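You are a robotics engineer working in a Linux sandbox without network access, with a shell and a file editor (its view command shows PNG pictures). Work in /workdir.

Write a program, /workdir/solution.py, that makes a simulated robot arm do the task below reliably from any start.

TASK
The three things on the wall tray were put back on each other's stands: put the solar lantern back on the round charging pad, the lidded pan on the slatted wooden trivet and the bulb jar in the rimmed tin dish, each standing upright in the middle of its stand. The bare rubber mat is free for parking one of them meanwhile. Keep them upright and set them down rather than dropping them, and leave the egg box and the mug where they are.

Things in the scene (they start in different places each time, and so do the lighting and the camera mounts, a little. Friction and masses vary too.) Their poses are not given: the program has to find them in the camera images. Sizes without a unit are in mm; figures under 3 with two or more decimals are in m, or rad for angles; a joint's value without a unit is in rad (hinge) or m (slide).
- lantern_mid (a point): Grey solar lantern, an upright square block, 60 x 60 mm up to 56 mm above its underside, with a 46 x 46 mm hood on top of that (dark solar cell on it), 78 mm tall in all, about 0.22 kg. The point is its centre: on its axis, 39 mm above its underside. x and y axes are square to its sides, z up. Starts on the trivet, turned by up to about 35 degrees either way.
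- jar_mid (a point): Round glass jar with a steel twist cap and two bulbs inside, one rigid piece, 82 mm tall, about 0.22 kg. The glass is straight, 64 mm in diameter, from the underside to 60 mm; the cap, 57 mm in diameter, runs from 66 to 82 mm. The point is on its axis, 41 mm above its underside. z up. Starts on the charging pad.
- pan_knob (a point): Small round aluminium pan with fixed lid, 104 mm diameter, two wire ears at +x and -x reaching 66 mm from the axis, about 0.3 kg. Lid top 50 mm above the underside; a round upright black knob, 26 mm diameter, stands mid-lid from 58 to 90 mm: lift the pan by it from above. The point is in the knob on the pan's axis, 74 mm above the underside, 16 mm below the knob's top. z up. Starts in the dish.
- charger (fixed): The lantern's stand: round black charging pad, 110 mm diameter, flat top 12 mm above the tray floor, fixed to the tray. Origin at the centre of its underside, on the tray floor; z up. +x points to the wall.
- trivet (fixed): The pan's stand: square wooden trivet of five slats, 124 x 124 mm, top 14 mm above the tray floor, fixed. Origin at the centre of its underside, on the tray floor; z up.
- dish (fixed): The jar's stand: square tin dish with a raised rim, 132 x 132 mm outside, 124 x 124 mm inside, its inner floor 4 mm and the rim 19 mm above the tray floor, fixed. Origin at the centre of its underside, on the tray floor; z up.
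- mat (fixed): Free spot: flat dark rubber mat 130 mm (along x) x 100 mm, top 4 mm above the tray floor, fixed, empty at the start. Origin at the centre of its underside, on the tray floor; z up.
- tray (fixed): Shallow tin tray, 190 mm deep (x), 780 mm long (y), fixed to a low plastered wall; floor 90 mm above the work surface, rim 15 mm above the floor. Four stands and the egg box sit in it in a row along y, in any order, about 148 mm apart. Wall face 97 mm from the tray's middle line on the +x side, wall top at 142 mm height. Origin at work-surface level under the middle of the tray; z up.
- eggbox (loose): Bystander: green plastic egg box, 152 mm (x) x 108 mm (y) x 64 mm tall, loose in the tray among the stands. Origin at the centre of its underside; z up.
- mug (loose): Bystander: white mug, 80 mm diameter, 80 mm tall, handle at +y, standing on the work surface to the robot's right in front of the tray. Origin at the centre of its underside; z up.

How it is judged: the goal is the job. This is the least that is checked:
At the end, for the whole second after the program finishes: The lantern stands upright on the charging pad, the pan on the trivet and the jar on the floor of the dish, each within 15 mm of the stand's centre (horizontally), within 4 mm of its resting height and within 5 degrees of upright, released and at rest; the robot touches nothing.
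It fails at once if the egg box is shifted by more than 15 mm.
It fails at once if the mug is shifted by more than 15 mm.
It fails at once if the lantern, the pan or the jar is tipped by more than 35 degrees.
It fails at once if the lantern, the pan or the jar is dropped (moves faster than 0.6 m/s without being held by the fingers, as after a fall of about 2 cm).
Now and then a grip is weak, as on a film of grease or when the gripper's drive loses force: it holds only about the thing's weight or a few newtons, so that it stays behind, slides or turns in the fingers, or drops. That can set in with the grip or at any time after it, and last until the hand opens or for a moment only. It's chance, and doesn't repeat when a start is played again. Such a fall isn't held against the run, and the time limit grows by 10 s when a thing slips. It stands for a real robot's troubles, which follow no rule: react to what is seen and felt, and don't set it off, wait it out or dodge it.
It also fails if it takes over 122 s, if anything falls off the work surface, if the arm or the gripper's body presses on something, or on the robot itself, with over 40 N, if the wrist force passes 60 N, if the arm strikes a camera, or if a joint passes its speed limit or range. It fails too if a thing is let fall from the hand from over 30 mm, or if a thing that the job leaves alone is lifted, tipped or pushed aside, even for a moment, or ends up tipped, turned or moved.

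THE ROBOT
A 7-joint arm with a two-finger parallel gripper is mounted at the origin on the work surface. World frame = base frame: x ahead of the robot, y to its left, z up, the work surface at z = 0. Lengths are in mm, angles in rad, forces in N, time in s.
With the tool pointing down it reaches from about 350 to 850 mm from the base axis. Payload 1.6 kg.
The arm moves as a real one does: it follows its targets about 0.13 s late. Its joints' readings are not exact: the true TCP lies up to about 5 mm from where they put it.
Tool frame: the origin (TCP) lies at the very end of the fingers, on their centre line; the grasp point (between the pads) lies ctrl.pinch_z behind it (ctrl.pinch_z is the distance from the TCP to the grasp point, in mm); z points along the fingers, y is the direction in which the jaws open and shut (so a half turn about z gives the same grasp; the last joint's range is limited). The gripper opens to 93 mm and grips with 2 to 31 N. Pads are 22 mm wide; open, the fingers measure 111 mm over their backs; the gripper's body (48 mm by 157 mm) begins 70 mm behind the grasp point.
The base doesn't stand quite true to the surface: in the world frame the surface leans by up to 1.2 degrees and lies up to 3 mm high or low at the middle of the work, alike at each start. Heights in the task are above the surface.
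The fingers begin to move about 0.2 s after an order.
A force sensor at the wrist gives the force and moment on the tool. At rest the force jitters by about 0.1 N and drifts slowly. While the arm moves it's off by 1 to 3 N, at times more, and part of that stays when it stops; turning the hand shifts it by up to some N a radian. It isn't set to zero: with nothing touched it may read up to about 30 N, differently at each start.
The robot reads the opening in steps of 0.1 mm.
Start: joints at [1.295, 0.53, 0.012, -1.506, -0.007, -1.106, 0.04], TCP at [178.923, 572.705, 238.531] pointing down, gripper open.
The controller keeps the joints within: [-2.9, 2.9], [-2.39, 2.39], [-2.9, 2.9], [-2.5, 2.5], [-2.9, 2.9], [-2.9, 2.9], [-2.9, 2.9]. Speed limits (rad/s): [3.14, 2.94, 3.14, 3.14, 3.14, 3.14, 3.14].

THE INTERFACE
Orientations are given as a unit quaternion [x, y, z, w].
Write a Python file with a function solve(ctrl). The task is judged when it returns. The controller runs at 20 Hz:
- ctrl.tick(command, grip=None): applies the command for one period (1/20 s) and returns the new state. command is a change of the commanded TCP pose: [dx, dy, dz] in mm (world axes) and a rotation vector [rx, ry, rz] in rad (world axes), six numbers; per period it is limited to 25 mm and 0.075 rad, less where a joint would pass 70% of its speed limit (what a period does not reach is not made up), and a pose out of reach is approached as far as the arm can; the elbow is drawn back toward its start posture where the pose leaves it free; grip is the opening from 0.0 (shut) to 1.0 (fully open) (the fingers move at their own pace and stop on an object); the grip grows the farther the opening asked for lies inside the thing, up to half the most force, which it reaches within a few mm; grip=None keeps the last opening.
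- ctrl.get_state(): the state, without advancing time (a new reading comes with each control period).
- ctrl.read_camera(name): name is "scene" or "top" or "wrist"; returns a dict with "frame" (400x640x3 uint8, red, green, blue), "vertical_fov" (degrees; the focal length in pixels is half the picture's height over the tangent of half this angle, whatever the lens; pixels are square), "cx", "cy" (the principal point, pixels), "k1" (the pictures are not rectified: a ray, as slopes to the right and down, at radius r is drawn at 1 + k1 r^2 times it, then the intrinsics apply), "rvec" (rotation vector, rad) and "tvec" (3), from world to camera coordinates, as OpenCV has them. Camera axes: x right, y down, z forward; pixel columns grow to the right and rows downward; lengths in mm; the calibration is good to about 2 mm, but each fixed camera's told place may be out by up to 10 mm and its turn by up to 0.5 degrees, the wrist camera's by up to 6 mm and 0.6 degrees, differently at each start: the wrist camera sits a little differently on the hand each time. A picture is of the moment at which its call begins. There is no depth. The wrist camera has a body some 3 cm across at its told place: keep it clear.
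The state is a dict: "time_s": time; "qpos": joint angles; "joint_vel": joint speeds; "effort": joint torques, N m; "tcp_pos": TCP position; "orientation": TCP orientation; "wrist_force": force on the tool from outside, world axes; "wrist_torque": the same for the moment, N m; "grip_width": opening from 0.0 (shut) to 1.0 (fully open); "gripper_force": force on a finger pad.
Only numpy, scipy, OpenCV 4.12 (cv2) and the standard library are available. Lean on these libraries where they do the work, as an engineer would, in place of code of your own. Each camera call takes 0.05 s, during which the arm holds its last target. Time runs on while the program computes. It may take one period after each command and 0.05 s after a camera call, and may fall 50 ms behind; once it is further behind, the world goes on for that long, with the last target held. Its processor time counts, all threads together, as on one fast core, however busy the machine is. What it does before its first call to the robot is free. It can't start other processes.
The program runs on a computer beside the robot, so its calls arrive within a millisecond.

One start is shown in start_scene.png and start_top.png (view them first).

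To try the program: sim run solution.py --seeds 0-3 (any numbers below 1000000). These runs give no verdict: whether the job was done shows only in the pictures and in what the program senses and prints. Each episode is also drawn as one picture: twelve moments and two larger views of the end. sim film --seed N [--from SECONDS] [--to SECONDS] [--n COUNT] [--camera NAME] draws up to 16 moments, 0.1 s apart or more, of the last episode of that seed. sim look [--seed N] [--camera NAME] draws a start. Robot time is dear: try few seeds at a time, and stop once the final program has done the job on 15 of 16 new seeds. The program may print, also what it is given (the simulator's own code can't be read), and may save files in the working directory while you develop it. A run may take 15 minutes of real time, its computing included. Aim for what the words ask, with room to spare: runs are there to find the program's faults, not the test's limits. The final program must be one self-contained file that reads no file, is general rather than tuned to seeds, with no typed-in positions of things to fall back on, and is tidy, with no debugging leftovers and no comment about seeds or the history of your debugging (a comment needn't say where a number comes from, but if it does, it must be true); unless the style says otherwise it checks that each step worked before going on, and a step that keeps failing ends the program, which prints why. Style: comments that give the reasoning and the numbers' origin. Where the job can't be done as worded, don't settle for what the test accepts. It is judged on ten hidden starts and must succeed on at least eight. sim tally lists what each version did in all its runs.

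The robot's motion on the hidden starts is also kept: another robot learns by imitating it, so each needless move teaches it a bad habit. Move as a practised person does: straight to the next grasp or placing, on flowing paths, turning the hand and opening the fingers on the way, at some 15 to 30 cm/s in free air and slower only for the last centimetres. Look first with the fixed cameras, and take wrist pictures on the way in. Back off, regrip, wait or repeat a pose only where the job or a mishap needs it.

View /workdir/start_scene.png

View /workdir/start_top.png

```bash
cd /workdir; ls -la; sim --help; sim run --help; sim look --help; nproc; python3 -V
```

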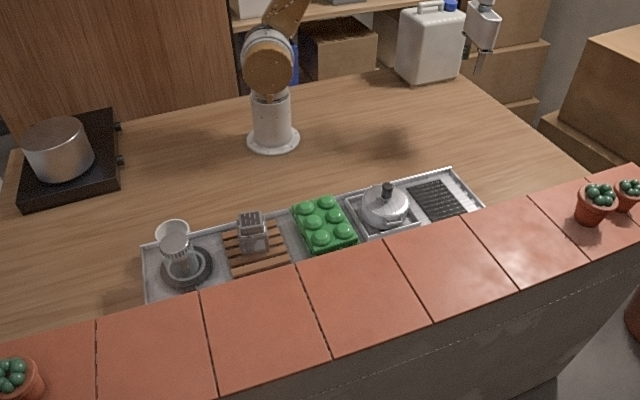

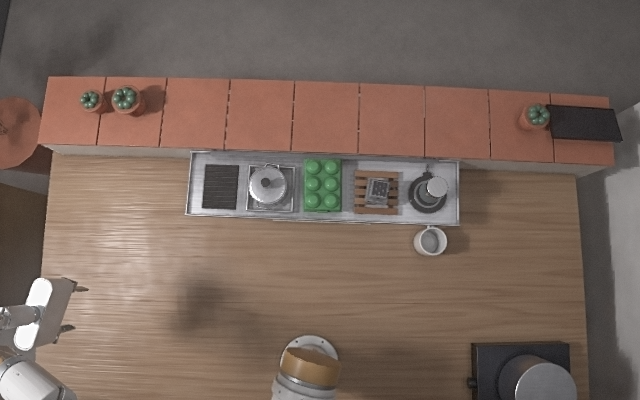

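```text
total 688
drwxr-xr-x  3 agent agent   4096 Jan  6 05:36 .
drwxr-xr-x 23 root  root    4096 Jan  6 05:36 ..
drwxr-xr-x  2 agent agent   4096 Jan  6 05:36 pics
-rw-r--r--  1 agent agent 372755 Jan  1  1970 start_scene.png
-rw-r--r--  1 agent agent 314879 Jan  1  1970 start_top.png
usage: sim [-h] {run,look,film,tally} ...

positional arguments:
  {run,look,film,tally}

options:
  -h, --help            show this help message and exit
usage: sim run [-h] [--seeds SEEDS] [--film] program

positional arguments:
  program

options:
  -h, --help     show this help message and exit
  --seeds SEEDS
  --film
usage: sim look [-h] [--seed SEED] [--camera CAMERA]

options:
  -h, --help       show this help message and exit
  --seed SEED
  --camera CAMERA
4
Python 3.13.15
```

```bash
cd /workdir; mkdir -p d; cat > probe.py <<'E'
import numpy as np, cv2, pickle, time, os
def solve(ctrl):
    s=ctrl.get_state(); print(s, ctrl.pinch_z, [a for a in dir(ctrl) if a[0]!='_'])
    o={'state':s}
    for n in ('scene','top','wrist'):
        c=ctrl.read_camera(n); o[n]=c
        R=cv2.Rodrigues(np.array(c['rvec'],float))[0]
        print(n,{k:v for k,v in c.items() if k!='frame'}, -R.T@np.array(c['tvec']), R)
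    k=len([f for f in os.listdir('d') if f.startswith('st')])
    pickle.dump(o,open('d/st%d.pkl'%int(time.time()*1000),'wb'))
E
sim run probe.py --seeds 0-1; ls d pics; for s in 1 2 3; do sim look --seed $s --camera top; done; sim look --seed 0 --camera wrist
```

```text
seed 0: ran (1.45 s)
  peaks (forces smoothed over 0.04 s; joint_speed as a share of its limit): {'wrist_N': 0.02, 'joint_speed': 0.0}
  printed:
    {'time_s': 0.0, 'qpos': array([ 1.29515238,  0.52990037,  0.01191903, -1.5061558 , -0.00659582,
           -1.10619516,  0.04045689]), 'joint_vel': array([-0.00201241, -0.00101942, -0.00198301, -0.00016725,  0.0014652 ,
            0.00376655,  0.00012147]), 'effort': array([ 5.46203915e-01, -3.16591326e+01, -1.11667768e+00,  8.57279098e+00,
           -3.85589417e-01, -8.60271716e-03,  4.60948814e-03]), 'tcp_pos': array([178.78686461, 572.44816163, 238.32930912]), 'orientation': array([ 8.05682461e-01,  5.92347594e-01, -2.82017880e-04,  1.42561937e-04]), 'wrist_force': array([  5.34466956,  10.4447025 , -17.50586392]), 'wrist_torque': array([ 0.26337145, -0.32642182, -0.11566952]), 'gripper_force': 0.0, 'grip_width': 0.9996138167775155} 11.5 ['IKError', 'get_state', 'pinch_z', 'read_camera', 'tick']
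    scene {'vertical_fov': 50.63926824037791, 'cx': 318.6234240099795, 'cy': 201.7915937460478, 'k1': -0.10737249155988443, 'rvec': array([ 2.04345805,  1.38178315, -0.51856141]), 'tvec': array([-138.61675469, -233.68415885, 1347.68408268])} [1050.13454445 -294.43459567  837.01910666] [[ 0.37835205  0.92551494  0.01648685]
     [ 0.68615558 -0.26845757 -0.67610728]
     [-0.62132137  0.26711912 -0.73661871]]
    top {'vertical_fov': 51.248015747205024, 'cx': 321.19195686125136, 'cy': 202.39292980324558, 'k1': -0.08247167447554173, 'rvec': array([ 2.11730526, -2.13940825,  0.18614935]), 'tvec': array([ -44.59343764,  475.60445012, 1181.64438039])} [ 260.52479088  -50.62220173 1246.60973661] [[-1.01449023e-02 -9.99944857e-01 -2.71373948e-03]
     [-9.84449370e-01  1.04635919e-02 -1.75356639e-01]
     [ 1.75375365e-01  8.92563152e-04 -9.84501237e-01]]
    wrist {'vertical_fov': 63.072732412411824, 'cx': 315.9899922621093, 'cy': 199.69921170301095, 'k1': 0.004462832859299365, 'rvec': array([-2.85498464,  0.4343857 ,  0.05709355]), 'tvec': array([ 22.91297995, 547.45863522, 546.57285609])} [177.18533373 644.58239946 389.99581634] [[ 9.54718120e-01 -2.97510842e-01 -7.81485090e-04]
     [-2.87608222e-01 -9.23606146e-01  2.53442691e-01]
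     [-7.61237330e-02 -2.41741568e-01 -9.67350087e-01]]
seed 1: ran (1.45 s)
  peaks (forces smoothed over 0.04 s; joint_speed as a share of its limit): {'wrist_N': 0.02, 'joint_speed': 0.0}
  printed:
    {'time_s': 0.0, 'qpos': array([ 1.29518878,  0.52993373,  0.01186826, -1.50619203, -0.00658553,
           -1.10609888,  0.04038495]), 'joint_vel': array([-0.00168685, -0.00019262,  0.00226449,  0.00175872,  0.00174466,
            0.00207666,  0.00075929]), 'effort': array([ 5.46876291e-01, -3.16541295e+01, -1.11427250e+00,  8.57874663e+00,
           -3.81132708e-01, -6.68117133e-03,  4.53115285e-03]), 'tcp_pos': array([178.79093401, 572.45375383, 238.29896655]), 'orientation': array([ 8.05664654e-01,  5.92371821e-01, -2.66762329e-04,  1.40539628e-04]), 'wrist_force': array([ 1.60297685, -9.8344295 , -4.51081021]), 'wrist_torque': array([-0.11089211,  0.02792703, -0.11156103]), 'gripper_force': 0.0, 'grip_width': 0.9996138167775155} 11.5 ['IKError', 'get_state', 'pinch_z', 'read_camera', 'tick']
    scene {'vertical_fov': 50.63926824037791, 'cx': 318.6234240099795, 'cy': 201.7915937460478, 'k1': -0.10737249155988443, 'rvec': array([ 2.03603686,  1.32846057, -0.51687844]), 'tvec': array([-162.94724228, -226.96688984, 1329.11710263])} [1055.44122752 -314.5104738   794.823894  ] [[ 0.41043408  0.91165443  0.020738  ]
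     [ 0.6579102  -0.280296   -0.69899093]
     [-0.6314254   0.30053344 -0.71482978]]
    top {'vertical_fov': 51.248015747205024, 'cx': 321.19195686125136, 'cy': 202.39292980324558, 'k1': -0.08247167447554173, 'rvec': array([ 2.09811637, -2.14188782,  0.18710004]), 'tvec': array([ -19.88576477,  467.16881788, 1198.90574615])} [ 237.74337389  -38.61079955 1264.12199986] [[-0.01961151 -0.99974587 -0.01111658]
     [-0.98267682  0.02132372 -0.18409662]
     [ 0.18428688  0.0073136  -0.98284529]]
    wrist {'vertical_fov': 63.072732412411824, 'cx': 315.9899922621093, 'cy': 199.69921170301095, 'k1': 0.004462832859299365, 'rvec': array([-2.85498464,  0.4343857 ,  0.05709355]), 'tvec': array([ 22.91140619, 547.4581238 , 546.57419079])} [177.18679074 644.58178155 389.99723585] [[ 9.54718120e-01 -2.97510842e-01 -7.81485090e-04]
     [-2.87608222e-01 -9.23606146e-01  2.53442691e-01]
     [-7.61237330e-02 -2.41741568e-01 -9.67350087e-01]]
2 run
d:
st1799216202409.pkl
st1799216202421.pkl

pics:
picture: /workdir/pics/look_1.png
picture: /workdir/pics/look_2.png
picture: /workdir/pics/look_3.png
picture: /workdir/pics/look_4.png
```

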